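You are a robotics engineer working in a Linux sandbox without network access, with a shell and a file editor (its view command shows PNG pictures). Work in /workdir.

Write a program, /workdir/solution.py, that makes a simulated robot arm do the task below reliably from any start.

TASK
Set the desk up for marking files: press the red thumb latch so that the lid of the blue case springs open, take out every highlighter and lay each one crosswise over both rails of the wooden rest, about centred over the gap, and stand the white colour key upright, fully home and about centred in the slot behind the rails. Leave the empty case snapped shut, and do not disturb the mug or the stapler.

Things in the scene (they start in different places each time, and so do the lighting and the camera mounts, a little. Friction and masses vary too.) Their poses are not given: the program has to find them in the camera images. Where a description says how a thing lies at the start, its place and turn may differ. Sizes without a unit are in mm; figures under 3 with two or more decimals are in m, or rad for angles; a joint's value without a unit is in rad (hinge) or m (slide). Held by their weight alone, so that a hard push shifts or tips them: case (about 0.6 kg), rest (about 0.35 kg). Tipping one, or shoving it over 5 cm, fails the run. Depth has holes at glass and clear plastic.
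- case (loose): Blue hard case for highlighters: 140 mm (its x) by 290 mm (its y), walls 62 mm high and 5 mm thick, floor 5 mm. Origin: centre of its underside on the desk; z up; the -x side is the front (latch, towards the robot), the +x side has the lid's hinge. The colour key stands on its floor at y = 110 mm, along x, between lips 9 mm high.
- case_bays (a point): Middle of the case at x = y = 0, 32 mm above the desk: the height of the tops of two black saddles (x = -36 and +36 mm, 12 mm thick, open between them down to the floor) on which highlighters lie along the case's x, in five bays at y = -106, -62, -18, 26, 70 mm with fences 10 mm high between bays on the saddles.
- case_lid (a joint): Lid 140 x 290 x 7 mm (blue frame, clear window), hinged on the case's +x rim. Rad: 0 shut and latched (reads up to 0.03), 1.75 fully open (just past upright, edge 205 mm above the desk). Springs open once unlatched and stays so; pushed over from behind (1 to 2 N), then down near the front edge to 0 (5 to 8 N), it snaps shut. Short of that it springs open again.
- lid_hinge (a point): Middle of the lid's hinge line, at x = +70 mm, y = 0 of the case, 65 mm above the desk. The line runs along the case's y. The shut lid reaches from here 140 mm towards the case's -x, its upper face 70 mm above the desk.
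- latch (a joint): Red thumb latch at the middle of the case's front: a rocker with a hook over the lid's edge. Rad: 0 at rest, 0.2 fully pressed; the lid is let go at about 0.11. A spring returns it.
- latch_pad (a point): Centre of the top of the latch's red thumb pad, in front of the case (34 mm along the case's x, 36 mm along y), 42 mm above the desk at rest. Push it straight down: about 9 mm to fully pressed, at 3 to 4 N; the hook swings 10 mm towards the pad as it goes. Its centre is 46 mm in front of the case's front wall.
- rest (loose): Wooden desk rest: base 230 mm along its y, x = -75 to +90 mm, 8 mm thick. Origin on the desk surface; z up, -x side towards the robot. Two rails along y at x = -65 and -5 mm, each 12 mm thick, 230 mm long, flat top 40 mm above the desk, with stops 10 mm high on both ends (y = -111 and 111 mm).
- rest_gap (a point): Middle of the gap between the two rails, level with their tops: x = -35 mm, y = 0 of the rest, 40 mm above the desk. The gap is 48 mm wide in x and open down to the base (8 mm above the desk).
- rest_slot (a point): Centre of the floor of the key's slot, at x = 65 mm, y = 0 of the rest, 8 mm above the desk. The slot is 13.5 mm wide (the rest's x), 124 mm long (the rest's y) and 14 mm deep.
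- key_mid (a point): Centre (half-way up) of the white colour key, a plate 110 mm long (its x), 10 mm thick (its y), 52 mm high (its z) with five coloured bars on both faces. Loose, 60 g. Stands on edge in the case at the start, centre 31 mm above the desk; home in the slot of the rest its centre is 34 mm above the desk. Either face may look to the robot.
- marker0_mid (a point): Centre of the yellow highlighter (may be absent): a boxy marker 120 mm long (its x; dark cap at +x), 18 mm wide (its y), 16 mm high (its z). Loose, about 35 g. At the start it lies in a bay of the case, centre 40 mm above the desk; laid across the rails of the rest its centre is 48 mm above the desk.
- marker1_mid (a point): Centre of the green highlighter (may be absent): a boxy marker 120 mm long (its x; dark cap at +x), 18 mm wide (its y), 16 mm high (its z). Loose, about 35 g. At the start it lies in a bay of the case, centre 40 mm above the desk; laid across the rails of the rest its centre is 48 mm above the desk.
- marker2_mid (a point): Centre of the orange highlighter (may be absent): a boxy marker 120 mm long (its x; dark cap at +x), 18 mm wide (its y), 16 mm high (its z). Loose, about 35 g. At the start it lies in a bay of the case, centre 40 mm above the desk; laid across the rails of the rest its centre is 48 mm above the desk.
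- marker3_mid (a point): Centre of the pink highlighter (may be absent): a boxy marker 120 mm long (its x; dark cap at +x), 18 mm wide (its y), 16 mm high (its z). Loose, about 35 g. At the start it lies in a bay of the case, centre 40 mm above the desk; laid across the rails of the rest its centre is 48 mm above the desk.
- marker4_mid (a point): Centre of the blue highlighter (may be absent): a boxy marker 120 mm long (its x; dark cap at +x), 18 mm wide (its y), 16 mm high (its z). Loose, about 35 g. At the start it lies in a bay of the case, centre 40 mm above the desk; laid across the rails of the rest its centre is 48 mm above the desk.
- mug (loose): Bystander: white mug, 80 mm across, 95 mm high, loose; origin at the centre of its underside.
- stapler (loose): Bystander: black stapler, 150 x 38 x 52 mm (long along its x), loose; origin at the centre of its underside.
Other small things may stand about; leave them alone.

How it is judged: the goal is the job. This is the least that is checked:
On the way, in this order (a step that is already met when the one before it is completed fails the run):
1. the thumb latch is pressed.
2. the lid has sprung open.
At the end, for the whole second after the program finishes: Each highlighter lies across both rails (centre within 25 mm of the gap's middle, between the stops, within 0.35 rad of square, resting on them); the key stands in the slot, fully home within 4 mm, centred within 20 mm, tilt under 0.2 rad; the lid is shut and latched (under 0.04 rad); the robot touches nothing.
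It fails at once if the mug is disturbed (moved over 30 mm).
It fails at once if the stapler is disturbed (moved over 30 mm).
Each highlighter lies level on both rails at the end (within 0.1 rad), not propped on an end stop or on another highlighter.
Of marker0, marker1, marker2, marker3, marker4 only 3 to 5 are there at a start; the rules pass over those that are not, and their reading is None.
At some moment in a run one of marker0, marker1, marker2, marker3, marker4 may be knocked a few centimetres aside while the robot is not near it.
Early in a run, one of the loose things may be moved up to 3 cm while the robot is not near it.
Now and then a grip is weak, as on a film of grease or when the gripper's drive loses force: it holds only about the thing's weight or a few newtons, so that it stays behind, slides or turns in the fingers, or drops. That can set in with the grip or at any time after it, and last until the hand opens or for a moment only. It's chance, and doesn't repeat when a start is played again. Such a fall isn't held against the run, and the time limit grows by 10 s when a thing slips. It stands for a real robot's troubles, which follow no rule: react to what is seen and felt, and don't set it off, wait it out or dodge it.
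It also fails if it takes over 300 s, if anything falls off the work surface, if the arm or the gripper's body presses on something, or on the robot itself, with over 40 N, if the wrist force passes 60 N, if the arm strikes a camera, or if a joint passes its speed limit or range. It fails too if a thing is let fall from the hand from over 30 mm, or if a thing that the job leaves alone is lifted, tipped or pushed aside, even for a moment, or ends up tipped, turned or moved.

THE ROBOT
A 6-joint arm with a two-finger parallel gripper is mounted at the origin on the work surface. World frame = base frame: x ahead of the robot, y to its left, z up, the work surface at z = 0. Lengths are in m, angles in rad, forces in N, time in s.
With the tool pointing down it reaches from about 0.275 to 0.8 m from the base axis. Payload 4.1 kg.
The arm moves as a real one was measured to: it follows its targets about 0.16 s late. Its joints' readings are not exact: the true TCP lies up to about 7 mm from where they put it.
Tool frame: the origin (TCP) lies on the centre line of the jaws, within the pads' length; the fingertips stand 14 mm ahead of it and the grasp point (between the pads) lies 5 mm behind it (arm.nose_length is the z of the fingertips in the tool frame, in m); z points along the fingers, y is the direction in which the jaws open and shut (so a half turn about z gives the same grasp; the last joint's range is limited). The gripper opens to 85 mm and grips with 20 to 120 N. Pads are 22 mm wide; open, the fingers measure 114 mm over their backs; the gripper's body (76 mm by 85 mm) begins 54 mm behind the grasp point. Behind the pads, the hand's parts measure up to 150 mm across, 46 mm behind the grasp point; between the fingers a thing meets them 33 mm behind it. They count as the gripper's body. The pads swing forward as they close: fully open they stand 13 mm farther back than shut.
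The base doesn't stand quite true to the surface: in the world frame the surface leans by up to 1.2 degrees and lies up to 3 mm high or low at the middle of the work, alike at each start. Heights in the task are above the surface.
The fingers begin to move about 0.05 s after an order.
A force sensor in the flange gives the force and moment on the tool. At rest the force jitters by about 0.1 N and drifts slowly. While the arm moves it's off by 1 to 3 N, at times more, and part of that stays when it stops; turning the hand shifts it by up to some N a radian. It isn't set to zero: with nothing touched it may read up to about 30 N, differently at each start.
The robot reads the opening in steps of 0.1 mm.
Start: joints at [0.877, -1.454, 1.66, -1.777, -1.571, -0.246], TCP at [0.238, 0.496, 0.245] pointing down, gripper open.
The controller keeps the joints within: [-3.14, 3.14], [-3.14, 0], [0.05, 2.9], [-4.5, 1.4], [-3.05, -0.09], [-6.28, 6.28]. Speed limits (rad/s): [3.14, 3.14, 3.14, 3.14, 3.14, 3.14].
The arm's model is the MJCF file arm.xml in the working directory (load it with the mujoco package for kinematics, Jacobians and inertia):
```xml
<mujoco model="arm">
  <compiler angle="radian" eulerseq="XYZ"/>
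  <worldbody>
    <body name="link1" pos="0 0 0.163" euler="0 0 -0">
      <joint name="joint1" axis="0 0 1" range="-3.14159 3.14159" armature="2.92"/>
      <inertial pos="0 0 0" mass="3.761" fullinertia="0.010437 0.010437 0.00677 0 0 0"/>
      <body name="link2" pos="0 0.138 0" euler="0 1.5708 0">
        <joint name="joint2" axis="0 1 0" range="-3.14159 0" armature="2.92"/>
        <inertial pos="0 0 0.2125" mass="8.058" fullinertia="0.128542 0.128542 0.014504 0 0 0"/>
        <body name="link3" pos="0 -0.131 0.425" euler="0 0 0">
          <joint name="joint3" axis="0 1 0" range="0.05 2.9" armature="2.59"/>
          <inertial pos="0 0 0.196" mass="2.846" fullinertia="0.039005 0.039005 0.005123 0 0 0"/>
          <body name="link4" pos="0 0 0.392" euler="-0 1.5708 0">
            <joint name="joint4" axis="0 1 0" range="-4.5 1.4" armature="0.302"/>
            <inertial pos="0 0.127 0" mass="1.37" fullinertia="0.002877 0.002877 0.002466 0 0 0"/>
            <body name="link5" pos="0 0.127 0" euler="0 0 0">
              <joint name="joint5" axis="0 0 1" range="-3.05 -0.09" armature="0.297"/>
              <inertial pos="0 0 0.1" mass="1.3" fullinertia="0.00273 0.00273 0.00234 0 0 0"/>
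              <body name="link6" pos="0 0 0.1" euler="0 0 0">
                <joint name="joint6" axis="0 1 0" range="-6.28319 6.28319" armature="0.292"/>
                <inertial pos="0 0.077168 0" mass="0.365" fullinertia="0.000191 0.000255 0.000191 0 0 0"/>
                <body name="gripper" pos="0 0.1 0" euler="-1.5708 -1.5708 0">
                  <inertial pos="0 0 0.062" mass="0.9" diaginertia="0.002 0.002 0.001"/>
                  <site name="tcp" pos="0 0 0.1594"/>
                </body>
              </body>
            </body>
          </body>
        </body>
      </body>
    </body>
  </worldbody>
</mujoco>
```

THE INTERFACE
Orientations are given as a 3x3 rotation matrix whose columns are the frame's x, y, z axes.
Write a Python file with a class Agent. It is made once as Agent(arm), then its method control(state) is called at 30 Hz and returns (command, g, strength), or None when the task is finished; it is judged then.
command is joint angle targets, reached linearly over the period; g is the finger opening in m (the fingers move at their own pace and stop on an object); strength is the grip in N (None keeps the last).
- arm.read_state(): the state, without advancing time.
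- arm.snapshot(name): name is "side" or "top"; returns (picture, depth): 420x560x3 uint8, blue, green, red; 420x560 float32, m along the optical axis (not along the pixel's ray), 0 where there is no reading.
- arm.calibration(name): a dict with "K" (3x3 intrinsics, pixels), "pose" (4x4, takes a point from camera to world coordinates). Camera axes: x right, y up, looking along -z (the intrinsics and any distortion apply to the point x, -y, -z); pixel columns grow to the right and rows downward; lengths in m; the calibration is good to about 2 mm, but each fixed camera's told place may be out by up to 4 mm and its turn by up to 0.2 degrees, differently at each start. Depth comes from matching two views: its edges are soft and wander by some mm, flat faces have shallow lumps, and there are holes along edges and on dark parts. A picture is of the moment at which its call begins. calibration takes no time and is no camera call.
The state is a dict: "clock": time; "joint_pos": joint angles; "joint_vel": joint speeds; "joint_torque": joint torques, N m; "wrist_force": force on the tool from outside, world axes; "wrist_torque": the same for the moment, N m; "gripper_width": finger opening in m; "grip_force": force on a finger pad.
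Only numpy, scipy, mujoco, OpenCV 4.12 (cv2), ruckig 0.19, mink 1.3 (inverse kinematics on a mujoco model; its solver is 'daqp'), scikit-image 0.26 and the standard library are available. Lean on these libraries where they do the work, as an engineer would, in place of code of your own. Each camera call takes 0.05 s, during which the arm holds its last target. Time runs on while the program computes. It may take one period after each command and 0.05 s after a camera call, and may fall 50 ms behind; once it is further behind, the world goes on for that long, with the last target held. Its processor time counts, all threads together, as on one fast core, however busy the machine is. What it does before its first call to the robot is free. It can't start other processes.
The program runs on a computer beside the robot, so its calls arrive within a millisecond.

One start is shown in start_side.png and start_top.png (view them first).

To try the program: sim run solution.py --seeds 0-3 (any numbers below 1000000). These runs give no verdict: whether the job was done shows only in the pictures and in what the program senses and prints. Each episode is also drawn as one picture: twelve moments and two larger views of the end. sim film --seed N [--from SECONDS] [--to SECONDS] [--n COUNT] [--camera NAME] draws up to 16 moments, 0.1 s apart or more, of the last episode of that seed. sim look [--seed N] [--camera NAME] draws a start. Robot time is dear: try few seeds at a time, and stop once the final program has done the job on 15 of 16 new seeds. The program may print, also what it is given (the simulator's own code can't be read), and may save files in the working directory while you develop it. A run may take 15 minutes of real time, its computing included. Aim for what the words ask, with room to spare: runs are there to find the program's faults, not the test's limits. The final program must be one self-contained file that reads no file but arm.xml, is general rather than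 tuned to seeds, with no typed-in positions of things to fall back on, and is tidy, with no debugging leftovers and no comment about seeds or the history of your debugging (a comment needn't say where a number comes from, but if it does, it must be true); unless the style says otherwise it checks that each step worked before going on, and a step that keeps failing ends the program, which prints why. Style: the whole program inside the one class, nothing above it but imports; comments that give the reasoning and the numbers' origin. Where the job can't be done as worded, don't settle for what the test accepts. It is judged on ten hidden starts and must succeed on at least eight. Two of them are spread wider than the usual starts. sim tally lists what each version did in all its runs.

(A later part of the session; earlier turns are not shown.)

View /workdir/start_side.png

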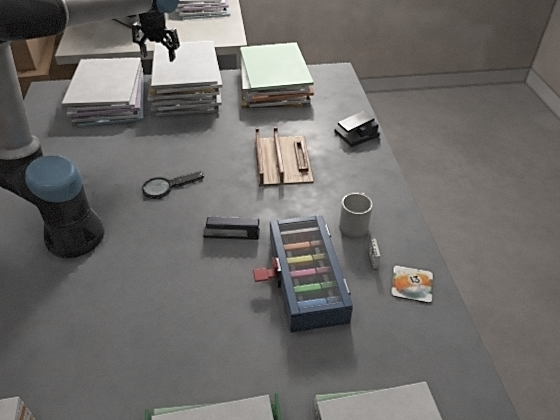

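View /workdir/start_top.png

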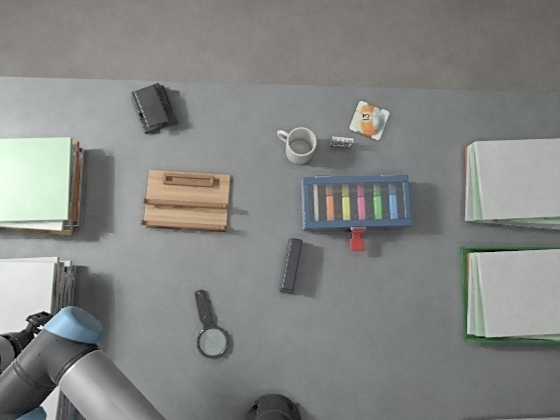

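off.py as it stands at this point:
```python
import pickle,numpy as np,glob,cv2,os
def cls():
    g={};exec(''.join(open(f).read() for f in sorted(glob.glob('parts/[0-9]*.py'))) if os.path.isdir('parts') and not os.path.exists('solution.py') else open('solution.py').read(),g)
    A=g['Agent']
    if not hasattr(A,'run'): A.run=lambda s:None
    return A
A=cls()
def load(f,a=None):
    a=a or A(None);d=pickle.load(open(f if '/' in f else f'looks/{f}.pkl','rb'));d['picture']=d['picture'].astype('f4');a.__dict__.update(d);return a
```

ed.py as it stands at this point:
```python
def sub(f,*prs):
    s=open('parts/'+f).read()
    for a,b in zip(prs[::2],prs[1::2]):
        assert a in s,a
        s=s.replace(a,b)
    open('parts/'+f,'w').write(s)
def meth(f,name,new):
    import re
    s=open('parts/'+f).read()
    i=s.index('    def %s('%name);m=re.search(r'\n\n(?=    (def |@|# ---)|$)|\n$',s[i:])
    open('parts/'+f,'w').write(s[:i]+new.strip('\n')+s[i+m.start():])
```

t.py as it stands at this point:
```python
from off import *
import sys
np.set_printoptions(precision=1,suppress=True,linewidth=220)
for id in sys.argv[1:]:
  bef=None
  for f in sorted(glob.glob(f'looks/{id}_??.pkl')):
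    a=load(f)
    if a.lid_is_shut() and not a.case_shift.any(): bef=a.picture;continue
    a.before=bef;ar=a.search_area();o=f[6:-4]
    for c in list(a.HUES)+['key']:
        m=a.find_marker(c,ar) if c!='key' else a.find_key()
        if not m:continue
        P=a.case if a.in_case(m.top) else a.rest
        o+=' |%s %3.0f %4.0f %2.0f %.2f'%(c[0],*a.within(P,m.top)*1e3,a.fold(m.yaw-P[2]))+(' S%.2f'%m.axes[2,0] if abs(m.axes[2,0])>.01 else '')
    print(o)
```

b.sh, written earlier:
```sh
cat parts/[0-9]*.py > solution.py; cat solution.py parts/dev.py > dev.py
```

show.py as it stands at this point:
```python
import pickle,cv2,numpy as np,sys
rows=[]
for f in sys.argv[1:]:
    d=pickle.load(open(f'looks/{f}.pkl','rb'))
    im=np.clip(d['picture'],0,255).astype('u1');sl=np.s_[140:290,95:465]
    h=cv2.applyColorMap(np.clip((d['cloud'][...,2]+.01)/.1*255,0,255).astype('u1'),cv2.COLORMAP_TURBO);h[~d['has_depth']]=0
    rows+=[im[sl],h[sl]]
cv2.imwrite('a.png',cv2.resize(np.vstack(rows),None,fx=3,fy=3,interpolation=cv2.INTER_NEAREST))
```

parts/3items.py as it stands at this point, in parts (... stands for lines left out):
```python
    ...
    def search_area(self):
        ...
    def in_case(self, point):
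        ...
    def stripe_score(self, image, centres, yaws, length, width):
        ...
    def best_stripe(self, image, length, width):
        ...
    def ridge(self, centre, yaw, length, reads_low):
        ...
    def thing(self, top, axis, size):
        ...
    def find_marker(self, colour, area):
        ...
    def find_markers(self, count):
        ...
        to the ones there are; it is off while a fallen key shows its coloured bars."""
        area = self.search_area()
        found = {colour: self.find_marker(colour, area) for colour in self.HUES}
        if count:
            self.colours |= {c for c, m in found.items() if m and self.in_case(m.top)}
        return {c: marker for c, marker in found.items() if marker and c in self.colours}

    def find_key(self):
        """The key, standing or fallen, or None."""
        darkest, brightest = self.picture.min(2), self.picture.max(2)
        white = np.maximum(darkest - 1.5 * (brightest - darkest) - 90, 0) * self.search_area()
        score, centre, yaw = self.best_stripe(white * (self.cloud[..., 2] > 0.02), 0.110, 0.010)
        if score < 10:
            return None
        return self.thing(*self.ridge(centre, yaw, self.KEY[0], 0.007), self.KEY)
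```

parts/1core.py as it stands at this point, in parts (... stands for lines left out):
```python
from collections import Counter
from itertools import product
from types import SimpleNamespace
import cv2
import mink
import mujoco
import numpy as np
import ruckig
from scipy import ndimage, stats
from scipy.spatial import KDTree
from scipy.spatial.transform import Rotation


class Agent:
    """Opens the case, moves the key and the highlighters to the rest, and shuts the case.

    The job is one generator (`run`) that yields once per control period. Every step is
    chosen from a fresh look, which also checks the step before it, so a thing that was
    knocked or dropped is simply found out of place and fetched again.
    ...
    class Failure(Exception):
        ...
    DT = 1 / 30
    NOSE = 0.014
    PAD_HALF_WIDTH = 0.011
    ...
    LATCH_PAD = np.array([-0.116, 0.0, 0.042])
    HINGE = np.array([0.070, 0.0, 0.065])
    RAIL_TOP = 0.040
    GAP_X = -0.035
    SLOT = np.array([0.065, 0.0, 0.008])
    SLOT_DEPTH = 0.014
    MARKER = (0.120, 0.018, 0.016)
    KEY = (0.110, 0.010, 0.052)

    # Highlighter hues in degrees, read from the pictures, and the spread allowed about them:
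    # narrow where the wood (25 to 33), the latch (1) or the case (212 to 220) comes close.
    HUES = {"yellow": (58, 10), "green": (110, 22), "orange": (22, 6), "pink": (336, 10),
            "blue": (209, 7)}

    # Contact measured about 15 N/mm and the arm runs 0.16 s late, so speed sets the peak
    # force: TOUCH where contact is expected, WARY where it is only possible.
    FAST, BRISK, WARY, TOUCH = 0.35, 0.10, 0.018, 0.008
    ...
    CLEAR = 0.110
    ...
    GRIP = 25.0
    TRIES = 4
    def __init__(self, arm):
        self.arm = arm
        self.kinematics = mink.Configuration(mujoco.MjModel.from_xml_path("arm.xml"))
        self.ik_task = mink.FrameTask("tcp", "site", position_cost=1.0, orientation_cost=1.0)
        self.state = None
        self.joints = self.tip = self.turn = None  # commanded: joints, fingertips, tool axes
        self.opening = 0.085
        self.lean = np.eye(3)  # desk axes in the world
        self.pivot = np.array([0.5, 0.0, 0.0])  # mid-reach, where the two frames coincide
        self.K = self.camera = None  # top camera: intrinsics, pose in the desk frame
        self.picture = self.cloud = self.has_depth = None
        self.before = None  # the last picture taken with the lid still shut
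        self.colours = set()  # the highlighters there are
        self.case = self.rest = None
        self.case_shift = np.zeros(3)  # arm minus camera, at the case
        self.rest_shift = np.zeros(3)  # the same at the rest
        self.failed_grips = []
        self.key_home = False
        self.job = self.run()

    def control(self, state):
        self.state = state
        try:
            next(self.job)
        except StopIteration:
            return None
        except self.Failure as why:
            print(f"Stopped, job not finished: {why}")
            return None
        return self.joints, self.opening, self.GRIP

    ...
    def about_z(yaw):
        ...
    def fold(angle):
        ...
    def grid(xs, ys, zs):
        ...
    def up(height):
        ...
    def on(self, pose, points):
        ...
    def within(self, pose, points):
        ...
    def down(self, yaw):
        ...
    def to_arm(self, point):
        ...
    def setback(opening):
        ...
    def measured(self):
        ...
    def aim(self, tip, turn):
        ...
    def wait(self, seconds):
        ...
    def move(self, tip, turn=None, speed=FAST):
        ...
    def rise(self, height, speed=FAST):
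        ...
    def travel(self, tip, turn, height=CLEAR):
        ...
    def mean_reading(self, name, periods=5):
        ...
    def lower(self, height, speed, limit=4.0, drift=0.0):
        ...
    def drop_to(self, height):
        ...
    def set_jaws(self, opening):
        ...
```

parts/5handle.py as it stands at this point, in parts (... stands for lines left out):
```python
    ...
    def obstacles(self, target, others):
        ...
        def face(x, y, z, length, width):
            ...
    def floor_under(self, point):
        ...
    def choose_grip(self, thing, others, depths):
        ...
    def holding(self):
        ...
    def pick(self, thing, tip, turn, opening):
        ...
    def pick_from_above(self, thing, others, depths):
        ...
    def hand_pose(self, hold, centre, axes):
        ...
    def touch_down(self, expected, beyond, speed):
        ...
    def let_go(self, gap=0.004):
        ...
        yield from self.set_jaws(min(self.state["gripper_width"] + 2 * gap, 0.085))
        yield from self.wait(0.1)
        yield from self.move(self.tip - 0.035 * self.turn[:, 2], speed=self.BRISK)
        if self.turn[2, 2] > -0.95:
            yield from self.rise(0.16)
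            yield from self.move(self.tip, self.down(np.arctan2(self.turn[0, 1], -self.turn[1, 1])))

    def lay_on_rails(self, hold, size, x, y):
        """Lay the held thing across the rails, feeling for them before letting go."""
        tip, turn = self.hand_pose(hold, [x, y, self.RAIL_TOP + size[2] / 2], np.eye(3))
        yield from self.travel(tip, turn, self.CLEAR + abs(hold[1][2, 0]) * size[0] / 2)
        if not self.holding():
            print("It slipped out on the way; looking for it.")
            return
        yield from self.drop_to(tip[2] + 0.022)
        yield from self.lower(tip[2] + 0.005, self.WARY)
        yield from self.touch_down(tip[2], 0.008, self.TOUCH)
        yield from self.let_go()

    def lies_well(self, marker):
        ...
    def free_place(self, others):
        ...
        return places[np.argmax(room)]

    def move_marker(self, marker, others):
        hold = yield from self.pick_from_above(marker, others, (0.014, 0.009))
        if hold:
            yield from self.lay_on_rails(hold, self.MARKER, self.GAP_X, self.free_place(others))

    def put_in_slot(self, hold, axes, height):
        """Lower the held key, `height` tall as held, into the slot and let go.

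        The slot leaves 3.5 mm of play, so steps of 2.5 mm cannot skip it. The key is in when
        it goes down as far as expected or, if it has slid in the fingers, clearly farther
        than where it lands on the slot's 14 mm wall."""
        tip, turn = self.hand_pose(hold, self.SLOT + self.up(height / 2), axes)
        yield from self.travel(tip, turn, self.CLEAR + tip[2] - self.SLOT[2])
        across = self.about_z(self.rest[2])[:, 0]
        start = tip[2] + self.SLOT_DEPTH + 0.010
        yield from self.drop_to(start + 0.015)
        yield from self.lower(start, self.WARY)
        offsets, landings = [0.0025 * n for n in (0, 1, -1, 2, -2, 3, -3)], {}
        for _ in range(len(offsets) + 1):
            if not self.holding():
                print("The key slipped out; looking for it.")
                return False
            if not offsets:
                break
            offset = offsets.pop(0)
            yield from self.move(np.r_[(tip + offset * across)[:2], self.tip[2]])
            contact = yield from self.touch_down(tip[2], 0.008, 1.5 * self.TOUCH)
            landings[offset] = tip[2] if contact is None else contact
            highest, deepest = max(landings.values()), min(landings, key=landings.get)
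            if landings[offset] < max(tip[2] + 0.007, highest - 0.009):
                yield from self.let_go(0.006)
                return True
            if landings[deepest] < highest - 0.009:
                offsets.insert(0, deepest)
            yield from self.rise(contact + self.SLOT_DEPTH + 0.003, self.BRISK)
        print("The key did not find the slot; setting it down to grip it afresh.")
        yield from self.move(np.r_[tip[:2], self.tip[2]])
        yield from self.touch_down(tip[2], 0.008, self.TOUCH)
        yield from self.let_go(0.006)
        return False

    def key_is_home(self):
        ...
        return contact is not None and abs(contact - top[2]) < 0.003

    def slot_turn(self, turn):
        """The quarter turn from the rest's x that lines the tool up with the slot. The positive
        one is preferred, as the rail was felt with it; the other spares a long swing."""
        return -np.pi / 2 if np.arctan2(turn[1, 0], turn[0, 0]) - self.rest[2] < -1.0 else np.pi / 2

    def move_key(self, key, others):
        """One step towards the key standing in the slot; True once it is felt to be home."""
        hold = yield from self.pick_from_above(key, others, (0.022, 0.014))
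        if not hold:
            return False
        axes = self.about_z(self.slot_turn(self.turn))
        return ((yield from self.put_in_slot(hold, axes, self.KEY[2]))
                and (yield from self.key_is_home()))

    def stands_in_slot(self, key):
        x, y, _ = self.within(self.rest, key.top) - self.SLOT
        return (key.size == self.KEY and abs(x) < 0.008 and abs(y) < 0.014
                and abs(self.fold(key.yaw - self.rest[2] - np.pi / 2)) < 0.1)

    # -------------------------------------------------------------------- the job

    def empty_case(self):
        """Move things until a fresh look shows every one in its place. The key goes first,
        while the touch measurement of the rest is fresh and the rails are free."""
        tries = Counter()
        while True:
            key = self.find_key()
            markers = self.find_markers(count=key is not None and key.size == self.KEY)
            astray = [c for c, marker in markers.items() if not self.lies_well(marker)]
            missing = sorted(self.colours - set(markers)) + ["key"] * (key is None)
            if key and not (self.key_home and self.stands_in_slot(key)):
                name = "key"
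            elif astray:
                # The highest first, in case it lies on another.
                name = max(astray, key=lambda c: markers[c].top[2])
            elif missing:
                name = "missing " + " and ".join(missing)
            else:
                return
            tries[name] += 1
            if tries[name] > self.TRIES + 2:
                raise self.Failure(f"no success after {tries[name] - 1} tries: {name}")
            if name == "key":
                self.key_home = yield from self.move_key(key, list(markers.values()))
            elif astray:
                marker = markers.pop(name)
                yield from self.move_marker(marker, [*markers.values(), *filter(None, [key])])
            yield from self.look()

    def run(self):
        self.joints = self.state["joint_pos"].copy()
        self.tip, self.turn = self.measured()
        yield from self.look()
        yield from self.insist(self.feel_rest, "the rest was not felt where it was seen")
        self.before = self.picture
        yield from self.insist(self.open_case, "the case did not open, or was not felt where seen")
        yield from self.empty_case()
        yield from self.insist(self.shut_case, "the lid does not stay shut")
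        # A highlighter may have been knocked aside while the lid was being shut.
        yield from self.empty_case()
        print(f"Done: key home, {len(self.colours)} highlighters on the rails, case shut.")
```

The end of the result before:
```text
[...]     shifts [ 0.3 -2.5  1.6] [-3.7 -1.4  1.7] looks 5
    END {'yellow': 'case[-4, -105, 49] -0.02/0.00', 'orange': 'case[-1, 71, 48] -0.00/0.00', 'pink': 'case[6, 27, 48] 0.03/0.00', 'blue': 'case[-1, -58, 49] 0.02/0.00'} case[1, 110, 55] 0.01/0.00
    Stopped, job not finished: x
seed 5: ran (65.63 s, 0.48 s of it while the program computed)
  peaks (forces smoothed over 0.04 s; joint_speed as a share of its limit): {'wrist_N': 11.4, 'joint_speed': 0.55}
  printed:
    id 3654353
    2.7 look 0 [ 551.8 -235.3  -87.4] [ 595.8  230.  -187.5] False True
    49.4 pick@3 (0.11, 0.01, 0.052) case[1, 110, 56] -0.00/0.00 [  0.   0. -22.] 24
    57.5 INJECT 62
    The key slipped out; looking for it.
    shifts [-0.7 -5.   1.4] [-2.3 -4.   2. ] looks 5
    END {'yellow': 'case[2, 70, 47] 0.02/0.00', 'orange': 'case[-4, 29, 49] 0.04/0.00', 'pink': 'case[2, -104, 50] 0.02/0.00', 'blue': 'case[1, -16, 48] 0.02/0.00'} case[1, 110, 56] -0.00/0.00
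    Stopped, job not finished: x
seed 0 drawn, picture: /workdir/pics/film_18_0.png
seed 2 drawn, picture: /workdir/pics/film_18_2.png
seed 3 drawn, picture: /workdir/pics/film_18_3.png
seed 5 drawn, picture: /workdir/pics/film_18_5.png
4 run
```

```bash
cd /workdir; sed -i 's/rows+=\[im\[sl\],h\[sl\]\]/rows+=[np.hstack([im[sl],h[sl]])]/; s/fx=3,fy=3,interpolation=cv2.INTER_NEAREST/fx=2.6,fy=2.6/' show.py; python show.py 3707767_04 3640521_04 3783753_04 3654353_04
```

View /workdir/a.png

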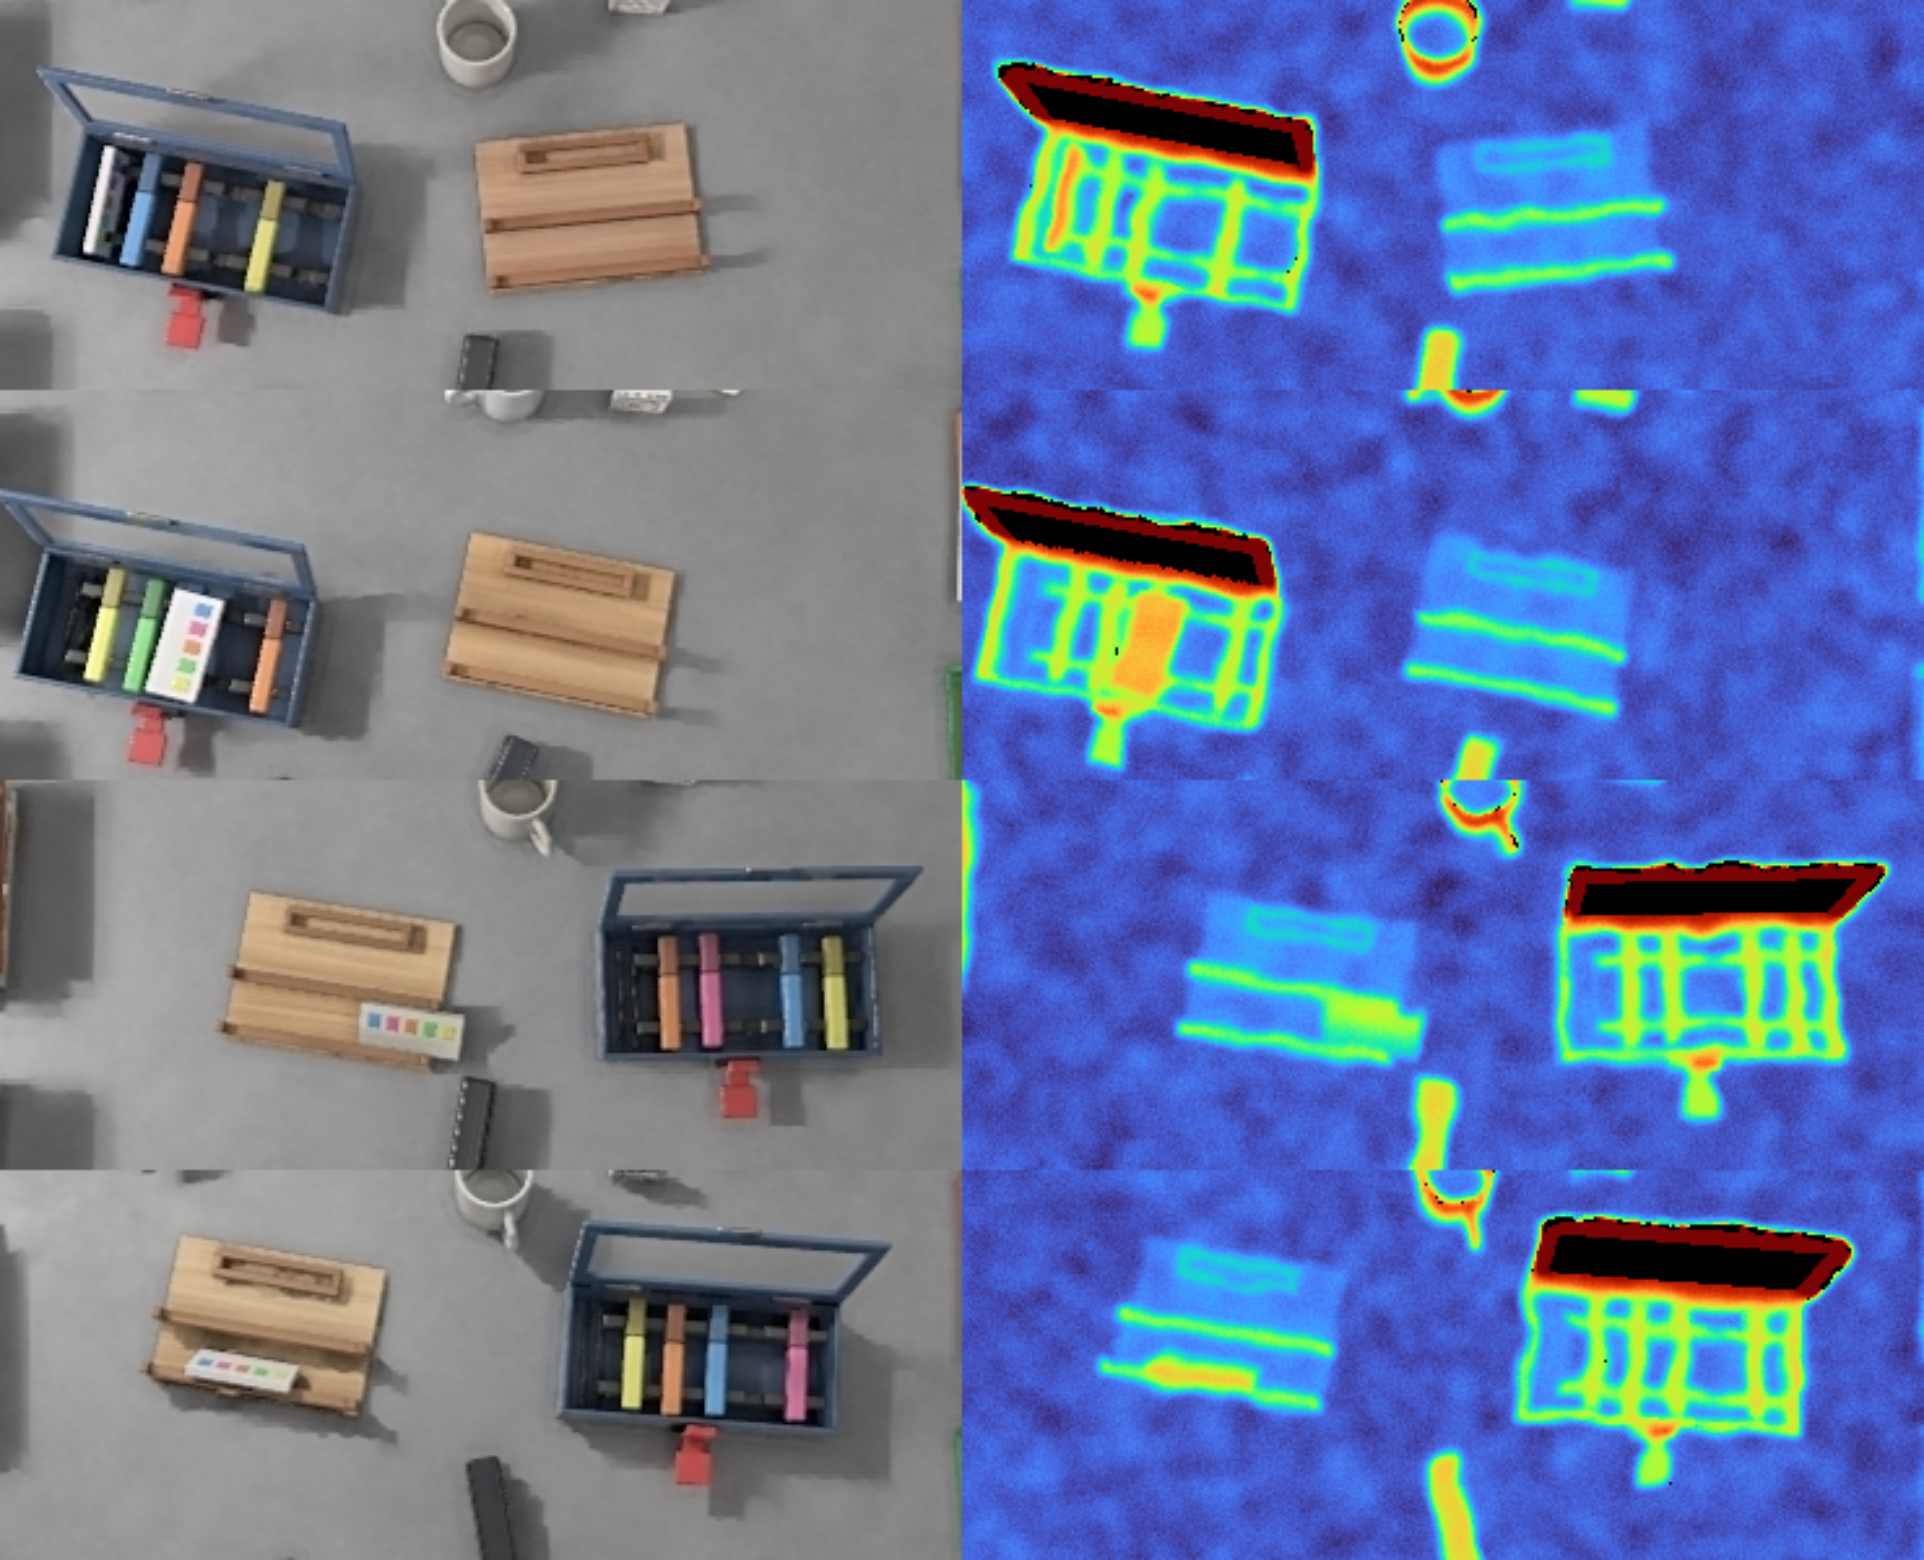

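```bash
cd /workdir; python - <<'E'
from off import *
a=load('3783753_03').side[190:290,250:390];b=load('3931821_10').side[190:290,260:400];c=load('3640521_03').side[90:190,190:330]
cv2.imwrite('a.png',cv2.resize(np.hstack([a,b,c]),None,fx=4,fy=4,interpolation=cv2.INTER_CUBIC))
E
sim film --seed 5 --from 55 --to 57.4 --n 4
```

View /workdir/a.png

```text
picture: /workdir/pics/part_0_5.png
```

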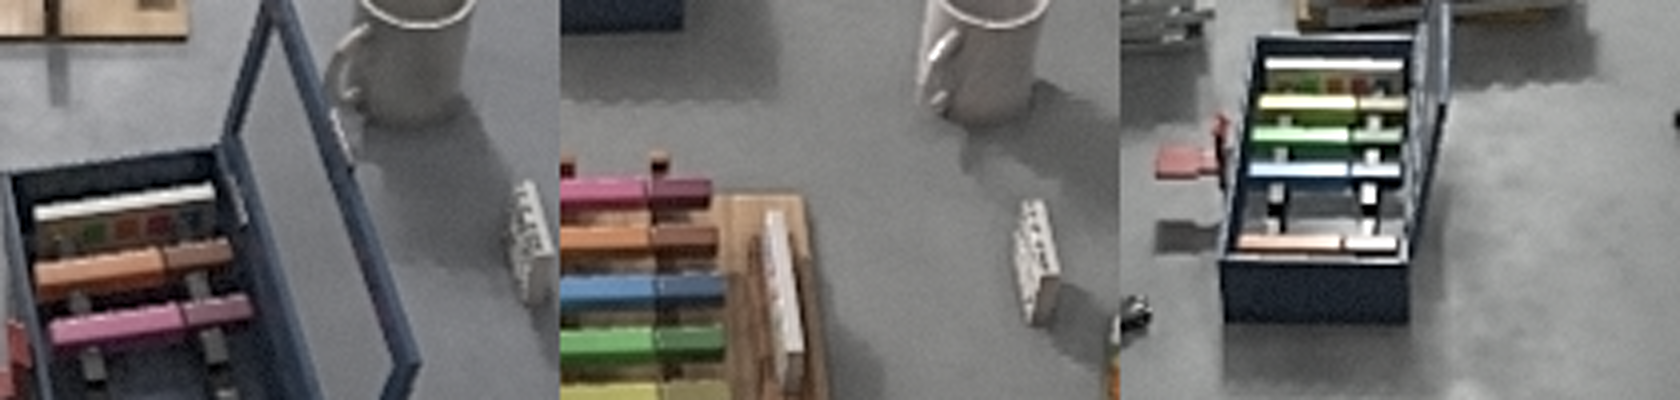

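```bash
cd /workdir; python - <<'E'
from ed import *
meth('3items.py','find_key','''
    def find_key(self):
        """The key, or None. Its `size` tells whether it is on edge or lies flat. Its coloured
        bars are in its upper half, which gives `upside_down` on edge and `head` (the direction
        of its top edge) when flat."""
        darkest, brightest = self.picture.min(2), self.picture.max(2)
        chroma = brightest - darkest
        # Shadows on the grey desk are changes too, but they are neither brighter nor raised.
        solid = (darkest > self.before.min(2) + 10) | (self.cloud[..., 2] > 0.015)
        pale = self.search_area() & solid & (darkest > 115) & (chroma < 0.14 * brightest)
        outlines = []
        for blob in self.blobs(ndimage.binary_closing(pale, iterations=2), 70):
            blob = ndimage.binary_fill_holes(blob)
            height = np.median(self.cloud[blob, 2])
            centre, length, width, yaw = self.rectangle(self.at_height(blob, height))
            if 0.08 < length < 0.135 and width < 0.065:
                outlines.append((darkest[blob].sum(), blob, np.r_[centre, height], width, yaw))
        if not outlines:
            return None
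        _, blob, middle, width, yaw = max(outlines, key=lambda outline: outline[0])
        across = self.about_z(yaw)[:, 1]
        inner = ndimage.binary_erosion(blob, iterations=2)
        bars = self.at_height(inner & (chroma > 25), middle[2]) - middle
        head = across * np.sign(np.sum(bars @ across) or 1.0)

        if width > 0.036:
            x, y, z = ((self.cloud[inner] - middle) @ self.about_z(yaw)).T
            slope, roll, _ = np.linalg.lstsq(np.c_[x, y, np.ones_like(x)], z, rcond=None)[0]
            axis = self.about_z(yaw) @ [1.0, 0.0, slope * (abs(slope) > 0.11)]
            key = self.thing(middle, axis / np.linalg.norm(axis), self.FLAT_KEY)
            key.head, key.dip = head, abs(roll) * width / 2
            return key

        # Of a face and the top edge seen together, the edge is the higher part.
        crest = np.percentile(self.cloud[blob, 2], 90)
        edge = darkest * blob * np.interp(crest - self.cloud[..., 2], [0.015, 0.03], [1, 0])
        _, top, yaw = self.best_stripe(edge, self.KEY[0] + 0.01, self.KEY[1])
        key = self.thing(*self.ridge(top, yaw, self.KEY[0], 0.007), self.KEY)
        foot = self.at_height(blob, key.top[2]).mean(0) - key.top
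        _, y, z = self.within(self.case, key.top)
        in_lips = abs(y - 0.110) < 0.005 and abs(z - 0.057) < 0.006
        leaning = width > 0.022 and not (in_lips or self.stands_in_slot(key))
        key.lean = across * np.sign(foot @ across) * leaning  # towards its foot
        key.upside_down = len(bars) > 10 and np.mean(bars @ key.lean) > 0.003
        return key
''')
sub('1core.py',"    KEY = (0.110, 0.010, 0.052)\n","    KEY = (0.110, 0.010, 0.052)\n    FLAT_KEY = (0.110, 0.052, 0.010)\n")
meth('5handle.py','pick','''
    def grip(self, thing, tip):
        """Shut the jaws on a thing and try its weight. Returns how it sits in the hand (its
        centre and axes in the tool's frame), or None, jaws open again, if the grip is no good."""
        opening = self.opening
        yield from self.set_jaws(0.0)
        yield from self.wait(0.2)
        # A sound grip reads the force asked for or a little more.
        if self.holding() and self.state["grip_force"] > 0.7 * self.GRIP:
            yield from self.rise(self.tip[2] + 0.02, self.BRISK)
            yield from self.wait(0.2)
            if self.holding():
                centre = self.turn.T @ (thing.top - thing.axes[:, 2] * thing.size[2] / 2 - tip)
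                return centre * [1, 0, 1], self.turn.T @ thing.axes  # the jaws centre it in y
        print("The grip did not hold; looking again.")
        yield from self.set_jaws(opening)
        yield from self.back_out()
        return None

    def pick(self, thing, tip, turn, opening):
        """Come down to a grip and take it; returns what `grip` does."""
        self.opening = opening
        target = self.to_arm(tip)
        # Slow from above the thing itself and, in the case or on the rest, the rim's 62 mm.
        highest = max(thing.top[2] + 0.008, 0.066 if self.floor_under(tip) else 0.03)
        yield from self.travel(target, turn, max(self.CLEAR, highest + 0.03))
        yield from self.drop_to(highest + target[2] - tip[2])
        contact = yield from self.touch_down(target[2], 0.0, self.WARY)
        if contact is not None and contact > target[2] + 0.004:
            print("A finger landed on something; looking again.")
            self.failed_grips.append(tip)
            yield from self.back_out()
            return None
        if contact is not None:
            yield from self.rise(contact + 0.002 + self.setback(opening)
                                 - self.setback(thing.size[1]), self.BRISK)
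        return (yield from self.grip(thing, tip))
''')
meth('5handle.py','let_go','''
    def back_out(self):
        """Draw the open fingers back along themselves, and point a slanted tool down again."""
        yield from self.move(self.tip - 0.035 * self.turn[:, 2], speed=self.BRISK)
        if self.turn[2, 2] > -0.95:
            yield from self.rise(0.16)
            yield from self.move(self.tip, self.down(np.arctan2(self.turn[0, 1], -self.turn[1, 1])))

    def let_go(self, gap=0.004):
        """Open only a little, so as not to push the neighbours."""
        yield from self.set_jaws(min(self.state["gripper_width"] + 2 * gap, 0.085))
        yield from self.wait(0.1)
        yield from self.back_out()
''')
meth('5handle.py','lay_on_rails','''
    def lay_on_rails(self, hold, size, x, y, axes=np.eye(3), gap=0.004):
        """Lay the held thing across the rails, feeling for them before letting go."""
        half_height = np.abs(axes[2]) @ size / 2
        tip, turn = self.hand_pose(hold, [x, y, self.RAIL_TOP + half_height], axes)
        hanging = max(tip[2] - self.RAIL_TOP, 0.0) + abs(hold[1][2, 0]) * size[0] / 2
        yield from self.travel(tip, turn, self.CLEAR + hanging)
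        if not self.holding():
            print("It slipped out on the way; looking for it.")
            return
        yield from self.approach(tip[2] + 0.020)
        yield from self.lower(tip[2] + 0.005, self.WARY)
        yield from self.touch_down(tip[2], 0.008, self.TOUCH)
        yield from self.let_go(gap)
''')
sub('5handle.py',"    def back_out(",'''    def approach(self, height):
        """Bring a held thing down to where the slow search starts. If the grip has been weak
        the thing may hang low in the fingers, so then this part is felt through as well."""
        if self.weakest_grip > 0.7 * self.GRIP:
            yield from self.drop_to(height)
        else:
            yield from self.lower(height, self.WARY)

    def back_out(''',"yield from self.drop_to(start + 0.015)","yield from self.approach(start + 0.008)",
"start = tip[2] + self.SLOT_DEPTH + 0.010","start = tip[2] + self.SLOT_DEPTH + 0.006",
"""        if self.holding() and self.state["grip_force"] > 0.7 * self.GRIP:
""","""        self.weakest_grip = self.state["grip_force"]
        if self.holding() and self.weakest_grip > 0.7 * self.GRIP:
""",
"hold, axes, height):","hold, axes, height):")
sub('1core.py',"""        self.state = state
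""","""        self.state = state
        self.weakest_grip = min(self.weakest_grip, state["grip_force"])
""","        self.failed_grips = []\n","        self.failed_grips = []\n        self.weakest_grip = 0.0  # least pad force since the jaws last took hold\n")
meth('5handle.py','move_key','''
    def move_key(self, key, others):
        """One step towards the key standing in the slot; True once it is felt to be home."""
        if key.size == self.FLAT_KEY:
            return (yield from self.move_flat_key(key, others))
        if key.lean.any():
            # Open wider, towards its foot; the shutting jaws then stand it up.
            key = SimpleNamespace(**vars(key) | {"top": key.top + 0.004 * key.lean,
                                                 "size": (0.110, 0.018, 0.052)})
        hold = yield from self.pick_from_above(key, others, (0.022, 0.016, 0.011))
        if not hold:
            return False
        if key.upside_down:
            # Set down on the rails well past its balance (0.19 rad), it sinks flat.
            leaning = Rotation.from_euler("x", 0.6).as_matrix()
            yield from self.lay_on_rails(hold, self.KEY, self.GAP_X, 0.0, leaning, gap=0.010)
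            return False
        axes = self.about_z(self.slot_turn(self.turn))
        return ((yield from self.put_in_slot(hold, axes, self.KEY[2]))
                and (yield from self.key_is_home()))

    def move_flat_key(self, key, others):
        """Stand up a key that has fallen flat.

        No finger gets under it, so it takes two quarter turns, each made by gripping with the
        tool slanted one way and letting go slanted the other: from flat to on end in the slot,
        then from on end to on edge. It starts from the rails, where a slanted hand has room,
        with its top edge towards the case, so that the low last pose is clear of the lid."""
        frame = self.about_z(self.rest[2])
        side = np.sign(self.within(self.rest, self.on(self.case, np.zeros(3)))[1])
        staged = np.array([self.GAP_X + 0.008, 0.0, self.RAIL_TOP + 0.010])
        off = self.within(self.rest, key.top) - staged
        if np.any(np.abs(off) > [0.006, 0.04, 0.006]) or side * key.head @ frame[:, 1] < 0.99:
            hold = yield from self.pick_from_above(key, others, key.dip + np.array([0.009, 0.005]))
            if hold:
                yield from self.stage_key(hold, staged, side * key.head @ key.axes[:, 1] < 0)
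            return False

        key.top[2] = staged[2]
        turn = Rotation.from_rotvec(-np.pi / 4 * key.axes[:, 1]).as_matrix() @ self.down(key.yaw)
        tip = key.top + key.axes @ [-0.008, 0.0, -0.005] + 0.008 * turn[:, 2]
        hold = yield from self.pick(key, tip + self.setback(0.052) * turn[:, 2], turn, 0.066)
        on_end = Rotation.from_euler("y", np.pi / 2).as_matrix()
        if not (hold and (yield from self.put_in_slot(hold, on_end, self.KEY[0]))):
            return False

        key = SimpleNamespace(top=self.on(self.rest, self.SLOT + self.up(self.KEY[0])),
                              axes=frame @ self.about_z(np.pi / 2), size=self.KEY[::-1])
        turn = (Rotation.from_rotvec(-0.7 * side * frame[:, 0]).as_matrix()
                @ self.down(self.rest[2] + np.pi / 2))
        tip = key.top + frame @ [0.0, 0.012 * side, -0.035] + 0.008 * turn[:, 2]
        hold = yield from self.pick(key, tip, turn, 0.032)
        on_edge = Rotation.from_euler("x", side * np.pi / 2).as_matrix() @ self.about_z(np.pi / 2)
        return bool(hold and (yield from self.put_in_slot(hold, on_edge, self.KEY[2]))
                    and (yield from self.key_is_home()))

    def stage_key(self, hold, place, turn_round):
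        """Lay the flat key across the rails, turned end for end if need be. The half turn goes
        by way of a quarter turn, there and back, so that the wrist does not wind up."""
        quarter = self.down(self.rest[2] + self.slot_turn(self.turn))
        above = self.to_arm(self.on(self.rest, place + self.up(0.08)))
        if turn_round:
            yield from self.travel(above, quarter)
        yield from self.lay_on_rails(hold, self.FLAT_KEY, *place[:2],
                                     self.about_z(np.pi * turn_round))
        if turn_round:
            yield from self.travel(above, quarter)
''')
E
sh b.sh; cat > t2.py <<'E'
from off import *
np.set_printoptions(precision=2,suppress=True,linewidth=220)
for id in '3707767 3640521 3783753 3654353'.split():
    a=load(id+'_04');a.before=load(id+'_01').picture;k=a.find_key()
    print(id,k and (a.within(a.case if a.in_case(k.top) else a.rest,k.top)*1e3,k.axes[:,0],{n:v for n,v in vars(k).items() if n not in('axes','top')}))
E
python t2.py; python t.py 3567079 3931821 3545920 3707767 3640521 3783753 3654353| sed 's/ |.*|k/ k/'
```

```text
3707767 (array([ -1.55, 108.69,  68.6 ]), array([ 0.99, -0.17,  0.  ]), {'yaw': np.float64(-0.1708996938995753), 'size': (0.11, 0.01, 0.052), 'lean': array([-0., -0., -0.]), 'upside_down': False})
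3640521 (array([ -5.94, -18.92,  56.64]), array([ 0.97, -0.24,  0.  ]), {'yaw': np.float64(-0.24018850134342884), 'size': (0.11, 0.052, 0.01), 'head': array([-0.24, -0.97, -0.  ]), 'dip': np.float64(0.002086648337677864)})
3783753 (array([-34.71, -87.72,  31.1 ]), array([0.14, 0.99, 0.  ]), {'yaw': np.float64(1.4287359905570725), 'size': (0.11, 0.052, 0.01), 'head': array([ 0.99, -0.14, -0.  ]), 'dip': np.float64(0.0150088157590257)})
3654353 (array([-56.42,   8.14,  60.45]), array([0.08, 1.  , 0.  ]), {'yaw': np.float64(1.489896632895322), 'size': (0.11, 0.01, 0.052), 'lean': array([ 0.98, -0.18, -0.  ]), 'upside_down': np.False_})
3567079_03 k   0  110 56 0.00
3567079_04 k  -1  110 56 0.00
3567079_05 k  64    2 59 -1.53
3567079_06 k  63    2 61 -1.54
3567079_07 k  63    1 60 -1.54
3567079_08 k  62   13 60 -1.54
3567079_09 k  63    1 60 -1.54
3567079_10 k  62    8 60 -1.54
3567079_11 k  62    8 59 -1.55
3567079_12 k  63    0 60 -1.53
3567079_13 k  62    9 60 -1.54
3567079_14 k  63    7 60 -1.55
3931821_02 k  -0  110 57 -0.01
3931821_03 k   5  110 56 0.00
3931821_04 k  62   -0 59 -1.54
3931821_05 k  62    0 61 -1.54
3931821_06 k  62    0 60 -1.54
3931821_07 k  62    0 61 -1.54
3931821_08 k  62    1 60 -1.54
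3931821_09 k  62    2 59 -1.54
3931821_10 k  62    2 60 -1.54
3545920_02 k   3  110 55 0.01
3545920_03 k   3  110 57 0.01
3545920_04 k  63   10 60 -1.55
3545920_05 k  62    3 60 -1.55
3545920_06 k  62    3 60 -1.55
3545920_07 k  62    3 59 -1.55
3545920_08 k  62    4 60 -1.55
3545920_09 k  62    4 59 -1.55
3545920_10 k  62    4 59 -1.55
3545920_11 k  62    9 60 -1.54
3545920_12 k  62    4 60 -1.55
3707767_02 k   9  109 60 0.02
3707767_03 k  -2  109 59 0.01
3707767_04 k  -2  109 69 0.03
3640521_02 k  -0  109 59 0.02
3640521_03 k  -0  110 58 0.01
3640521_04 k  -6  -19 57 -0.07
3783753_02 k   3  111 57 0.01
3783753_03 k   3  111 55 0.01
3783753_04 k -35  -88 31 1.56
3654353_02 k  -1  110 56 -0.00
3654353_03 k  -3  110 56 -0.00
3654353_04 k -56    8 60 -1.47
```

```bash
cd /workdir; python - <<'E'
from ed import *
sub('1core.py',"import Rotation\n","import Rotation\nfrom skimage.morphology import convex_hull_image\n")
sub('3items.py',"            blob = ndimage.binary_fill_holes(blob)\n","",
"ndimage.binary_erosion(blob, iterations=2)","ndimage.binary_erosion(convex_hull_image(blob), iterations=2)",
"(chroma > 25)","(chroma > 30)",
"""        _, top, yaw = self.best_stripe(edge, self.KEY[0] + 0.01, self.KEY[1])
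""","""        _, top, yaw = self.best_stripe(edge, *self.KEY[:2])
        # Its ends are sharper in the picture than in depth.
        line = top + np.outer(np.arange(-0.08, 0.08, 0.001), self.about_z(yaw)[:, 0])
        shade = self.sample(darkest * ndimage.binary_dilation(blob), line)
        top = line[shade >= 0.75 * np.percentile(shade, 60)][[0, -1]].mean(0)
""")
meth('5handle.py','grip','''
    def grip(self, thing, tip):
        """Shut the jaws on a thing and lift it 20 mm on trial. Returns how it sits in the hand
        (its centre and axes in the tool's frame), or None, having put it back, if the grip is
        no good."""
        opening, height = self.opening, self.tip[2]
        yield from self.set_jaws(0.0)
        yield from self.wait(0.2)
        self.weakest_grip = self.state["grip_force"]
        if self.grip_is_sound():
            yield from self.rise(height + 0.02, self.BRISK)
            yield from self.wait(0.2)
        if self.grip_is_sound():
            centre = self.turn.T @ (thing.top - thing.axes[:, 2] * thing.size[2] / 2 - tip)
            return centre * [1, 0, 1], self.turn.T @ thing.axes  # the jaws centre it in y
        print("The grip is weak or empty; looking again.")
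        if self.holding():
            yield from self.lower(height, self.WARY)
        yield from self.set_jaws(opening)
        yield from self.back_out()
        return None
''')
sub('5handle.py',"    def grip(self",'''    def grip_is_sound(self):
        """A sound grip has read about the force asked for ever since the jaws took hold."""
        return self.holding() and self.weakest_grip > 0.7 * self.GRIP

    def grip(self''',"        if self.weakest_grip > 0.7 * self.GRIP:","        if self.grip_is_sound():")
E
sh b.sh; python t2.py; python t.py 3567079 3931821 3707767 | sed 's/.*|k/ k/' | tr '\n' ';'
cat dev.py parts/dropkey.py > dev2.py;sim run dev2.py --seeds 2,3,5
```

```text
3707767 (array([ -1.9 , 109.13,  68.54]), array([ 0.99, -0.16,  0.  ]), {'yaw': np.float64(-0.16089969389957523), 'size': (0.11, 0.01, 0.052), 'lean': array([-0., -0., -0.]), 'upside_down': False})
3640521 (array([ -5.9 , -18.67,  55.68]), array([ 0.97, -0.24,  0.  ]), {'yaw': np.float64(-0.24018850134342884), 'size': (0.11, 0.052, 0.01), 'head': array([-0.24, -0.97, -0.  ]), 'dip': np.float64(0.003006920466471424)})
3783753 (array([-34.47, -87.37,  27.11]), array([0.14, 0.99, 0.  ]), {'yaw': np.float64(1.4287370558215082), 'size': (0.11, 0.052, 0.01), 'head': array([ 0.99, -0.14, -0.  ]), 'dip': np.float64(0.014325008098943865)})
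3654353 (array([-59.02,   9.49,  59.87]), array([0.32, 0.95, 0.  ]), {'yaw': np.float64(1.248996938995747), 'size': (0.11, 0.01, 0.052), 'lean': array([ 0.98, -0.18, -0.  ]), 'upside_down': np.False_})
 k  -1  111 56 -0.02; k  -0  111 56 -0.01; k  63    5 59 -1.53; k  62    5 61 -1.54; k  63    5 60 -1.54; k  62    5 60 -1.53; k  63    5 60 -1.54; k  63    5 60 -1.54; k  63    5 59 -1.54; k  63    5 60 -1.54; k  63    4 60 -1.53; k  63    1 60 -1.54; k  -1  109 57 -0.00; k  -1  110 57 -0.01; k  63    2 59 -1.52; k  62    2 61 -1.53; k  62    2 60 -1.53; k  62    2 61 -1.52; k  62    2 60 -1.54; k  62    2 59 -1.53; k  62    2 61 -1.53; k  -2  109 60 0.00; k  -2  109 59 -0.01; k  -2  109 69 0.04;seed 2: ran (111.63 s, 2.63 s of it while the program computed)
  peaks (forces smoothed over 0.04 s; joint_speed as a share of its limit): {'wrist_N': 22.67, 'joint_speed': 0.61}
  printed:
    id 3640521
    2.8 look 0 [ 496.2  320.8 -164.5] [ 513.6  -93.2 -179.4] False True
    48.4 pick@3 (0.11, 0.01, 0.052) case[0, 110, 58] 0.01/0.00 [  0.   0. -22.] 24
    56.0 INJECT 35
    The key slipped out; looking for it.
    66.9 pick@4 (0.11, 0.052, 0.01) case[-8, -48, 54] 0.00/0.00 [ -0.   -2.  -20.6] 58
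    71.8   touch_down 9.8 0.0
    A finger landed on something; looking again.
    75.2 pick@5 (0.11, 0.052, 0.01) case[-9, -48, 54] 0.02/0.00 [ 12.   -2.  -20.9] 58
    80.2   touch_down 9.9 0.0
    A finger landed on something; looking again.
    83.6 pick@6 (0.11, 0.052, 0.01) case[-9, -48, 54] 0.00/0.00 [ 24.   -2.  -20.6] 58
    88.6   touch_down 9.8 0.0
    A finger landed on something; looking again.
    92.0 pick@7 (0.11, 0.052, 0.01) case[-9, -49, 54] 0.02/0.00 [-12.   -2.  -19.8] 58
    97.0   touch_down 8.5 0.0
    A finger landed on something; looking again.
    100.3 pick@8 (0.11, 0.052, 0.01) case[-11, -48, 54] 0.01/0.00 [ 36.   -2.  -19.4] 58
    105.9   touch_down 8.5 0.0
    A finger landed on something; looking again.
    shifts [-4.4 -3.7  1. ] [-2.  -2.8  1.6] looks 10
    END {'yellow': 'case[2, 70, 47] -0.02/0.00', 'green': 'case[1, 25, 49] 0.02/0.00', 'orange': 'case[0, -106, 48] 0.00/0.00', 'blue': 'case[-9, -11, 50] 0.01/0.00'} case[-11, -49, 54] 0.01/0.00
    Stopped, job not finished: no success after 6 tries: key
seed 3: stopped at 107.96 s: the program stopped with an error, or used up its computing time (107.96 s, 1.51 s of it while the program computed)
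  peaks (forces smoothed over 0.04 s; joint_speed as a share of its limit): {'wrist_N': 21.13, 'joint_speed': 0.74}
  printed:
    Traceback (most recent call last):
      File "/workdir/dev2.py", line 1044, in control
        r=Base.control(s,st)
      File "/workdir/dev2.py", line 87, in control
        next(self.job)
        ~~~~^^^^^^^^^^
      File "/workdir/dev2.py", line 1063, in run
        try: yield from Base.run(s)
             ^^^^^^^^^^^^^^^^^^^^^^
      File "/workdir/dev2.py", line 1011, in run
        yield from self.empty_case()
      File "/workdir/dev2.py", line 998, in empty_case
        self.key_home = yield from self.move_key(key, list(markers.values()))
                        ^^^^^^^^^^^^^^^^^^^^^^^^^^^^^^^^^^^^^^^^^^^^^^^^^^^^^
      File "/workdir/dev2.py", line 905, in move_key
        return (yield from self.move_flat_key(key, others))
                ^^^^^^^^^^^^^^^^^^^^^^^^^^^^^^^^^^^^^^^^^^
      File "/workdir/dev2.py", line 952, in move_flat_key
        hold = yield from self.pick(key, tip, turn, 0.032)
               ^^^^^^^^^^^^^^^^^^^^^^^^^^^^^^^^^^^^^^^^^^^
      File "/workdir/dev2.py", line 1056, in pick
        s.say('pick@%d'%(s.n-1),[c for c,m in s.all.items() if m is t] or t.size,s.rel(t),(tip-t.top)@s.about_z(t.yaw)*1e3,'%.0f'%(o*1e3))
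                                                                                 ~~~~~^^^
      File "/workdir/dev2.py", line 1050, in rel
        return '%s%s %.2f/%.2f'%(n,(s.within(P,m.top)*1e3).round().astype(int).tolist(),s.fold(m.yaw-P[2]),m.axes[2,0])
                                                                                               ^^^^^
    AttributeError: 'types.SimpleNamespace' object has no attribute 'yaw'
    id 3783753
    2.8 look 0 [ 526.1 -250.    32.3] [ 525.6  178.1 -134.4] False True
    49.3 pick@3 (0.11, 0.01, 0.052) case[2, 111, 55] 0.01/0.00 [  0.   0. -22.] 20
    56.9 INJECT 48
    The key slipped out; looking for it.
    66.8 pick@4 (0.11, 0.052, 0.01) rest[-42, -162, 25] 1.42/0.00 [ 24.    0.  -25.7] 62
    78.5   touch_down 13.5 0.008
    82.0 pick@5 (0.11, 0.052, 0.01) rest[-26, 0, 50] 0.03/0.00 [  0.5   0.  -13.5] 66
    The grip is weak or empty; looking again.
    92.9 pick@6 (0.11, 0.052, 0.01) rest[-25, 0, 50] 0.03/0.00 [  0.5  -0.  -13.5] 66
    shifts [ 0.3 -2.5  1.6] [-3.7 -1.4  1.7] looks 7
    END {'yellow': 'case[-4, -105, 48] -0.02/0.00', 'orange': 'case[-1, 72, 49] -0.01/0.00', 'pink': 'case[5, 27, 49] 0.00/0.00', 'blue': 'case[-3, -58, 49] 0.01/0.00'} rest[-25, 0, 50] 0.03/0.00
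seed 5: ran (115.12 s, 2.62 s of it while the program computed)
  peaks (forces smoothed over 0.04 s; joint_speed as a share of its limit): {'wrist_N': 18.87, 'joint_speed': 0.56}
  printed:
    id 3654353
    2.8 look 0 [ 551.8 -235.3  -87.4] [ 595.8  230.  -187.5] False True
    49.4 pick@3 (0.11, 0.01, 0.052) case[-1, 110, 56] 0.01/0.00 [  0.   0. -22.] 24
    57.5 INJECT 62
    The key slipped out; looking for it.
    67.7 pick@4 (0.11, 0.052, 0.01) rest[-35, 30, 29] -1.57/0.00 [  0.    0.  -22.4] 62
    73.3   touch_down 27.3 0.0
    A finger landed on something; looking again.
    76.9 pick@5 (0.11, 0.052, 0.01) rest[-35, 30, 29] -1.56/0.00 [ 12.    0.  -22.1] 62
    82.5   touch_down 27.4 0.0
    A finger landed on something; looking again.
    86.1 pick@6 (0.11, 0.052, 0.01) rest[-35, 30, 30] -1.56/0.00 [-12.    0.  -22.7] 58
    91.6   touch_down 28.2 0.0
    A finger landed on something; looking again.
    95.1 pick@7 (0.11, 0.052, 0.01) rest[-35, 30, 29] -1.57/0.00 [ 24.    0.  -22.2] 58
    100.7   touch_down 28.4 0.0
    A finger landed on something; looking again.
    104.3 pick@8 (0.11, 0.052, 0.01) rest[-35, 29, 30] -1.57/0.00 [-24.   -0.  -22.7] 58
    109.9   touch_down 28.2 0.0
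    A finger landed on something; looking again.
    shifts [-0.7 -5.   1.4] [-2.3 -4.   2. ] looks 10
    END {'yellow': 'case[3, 71, 47] 0.05/0.00', 'orange': 'case[-5, 29, 50] 0.04/0.00', 'pink': 'case[2, -104, 50] -0.00/0.00', 'blue': 'case[5, -18, 49] 0.04/0.00'} rest[-35, 30, 29] 1.57/0.00
    Stopped, job not finished: no success after 6 tries: key
seed 2 drawn, picture: /workdir/pics/film_21_2.png
seed 3 drawn, picture: /workdir/pics/film_21_3.png
seed 5 drawn, picture: /workdir/pics/film_21_5.png
3 run
```

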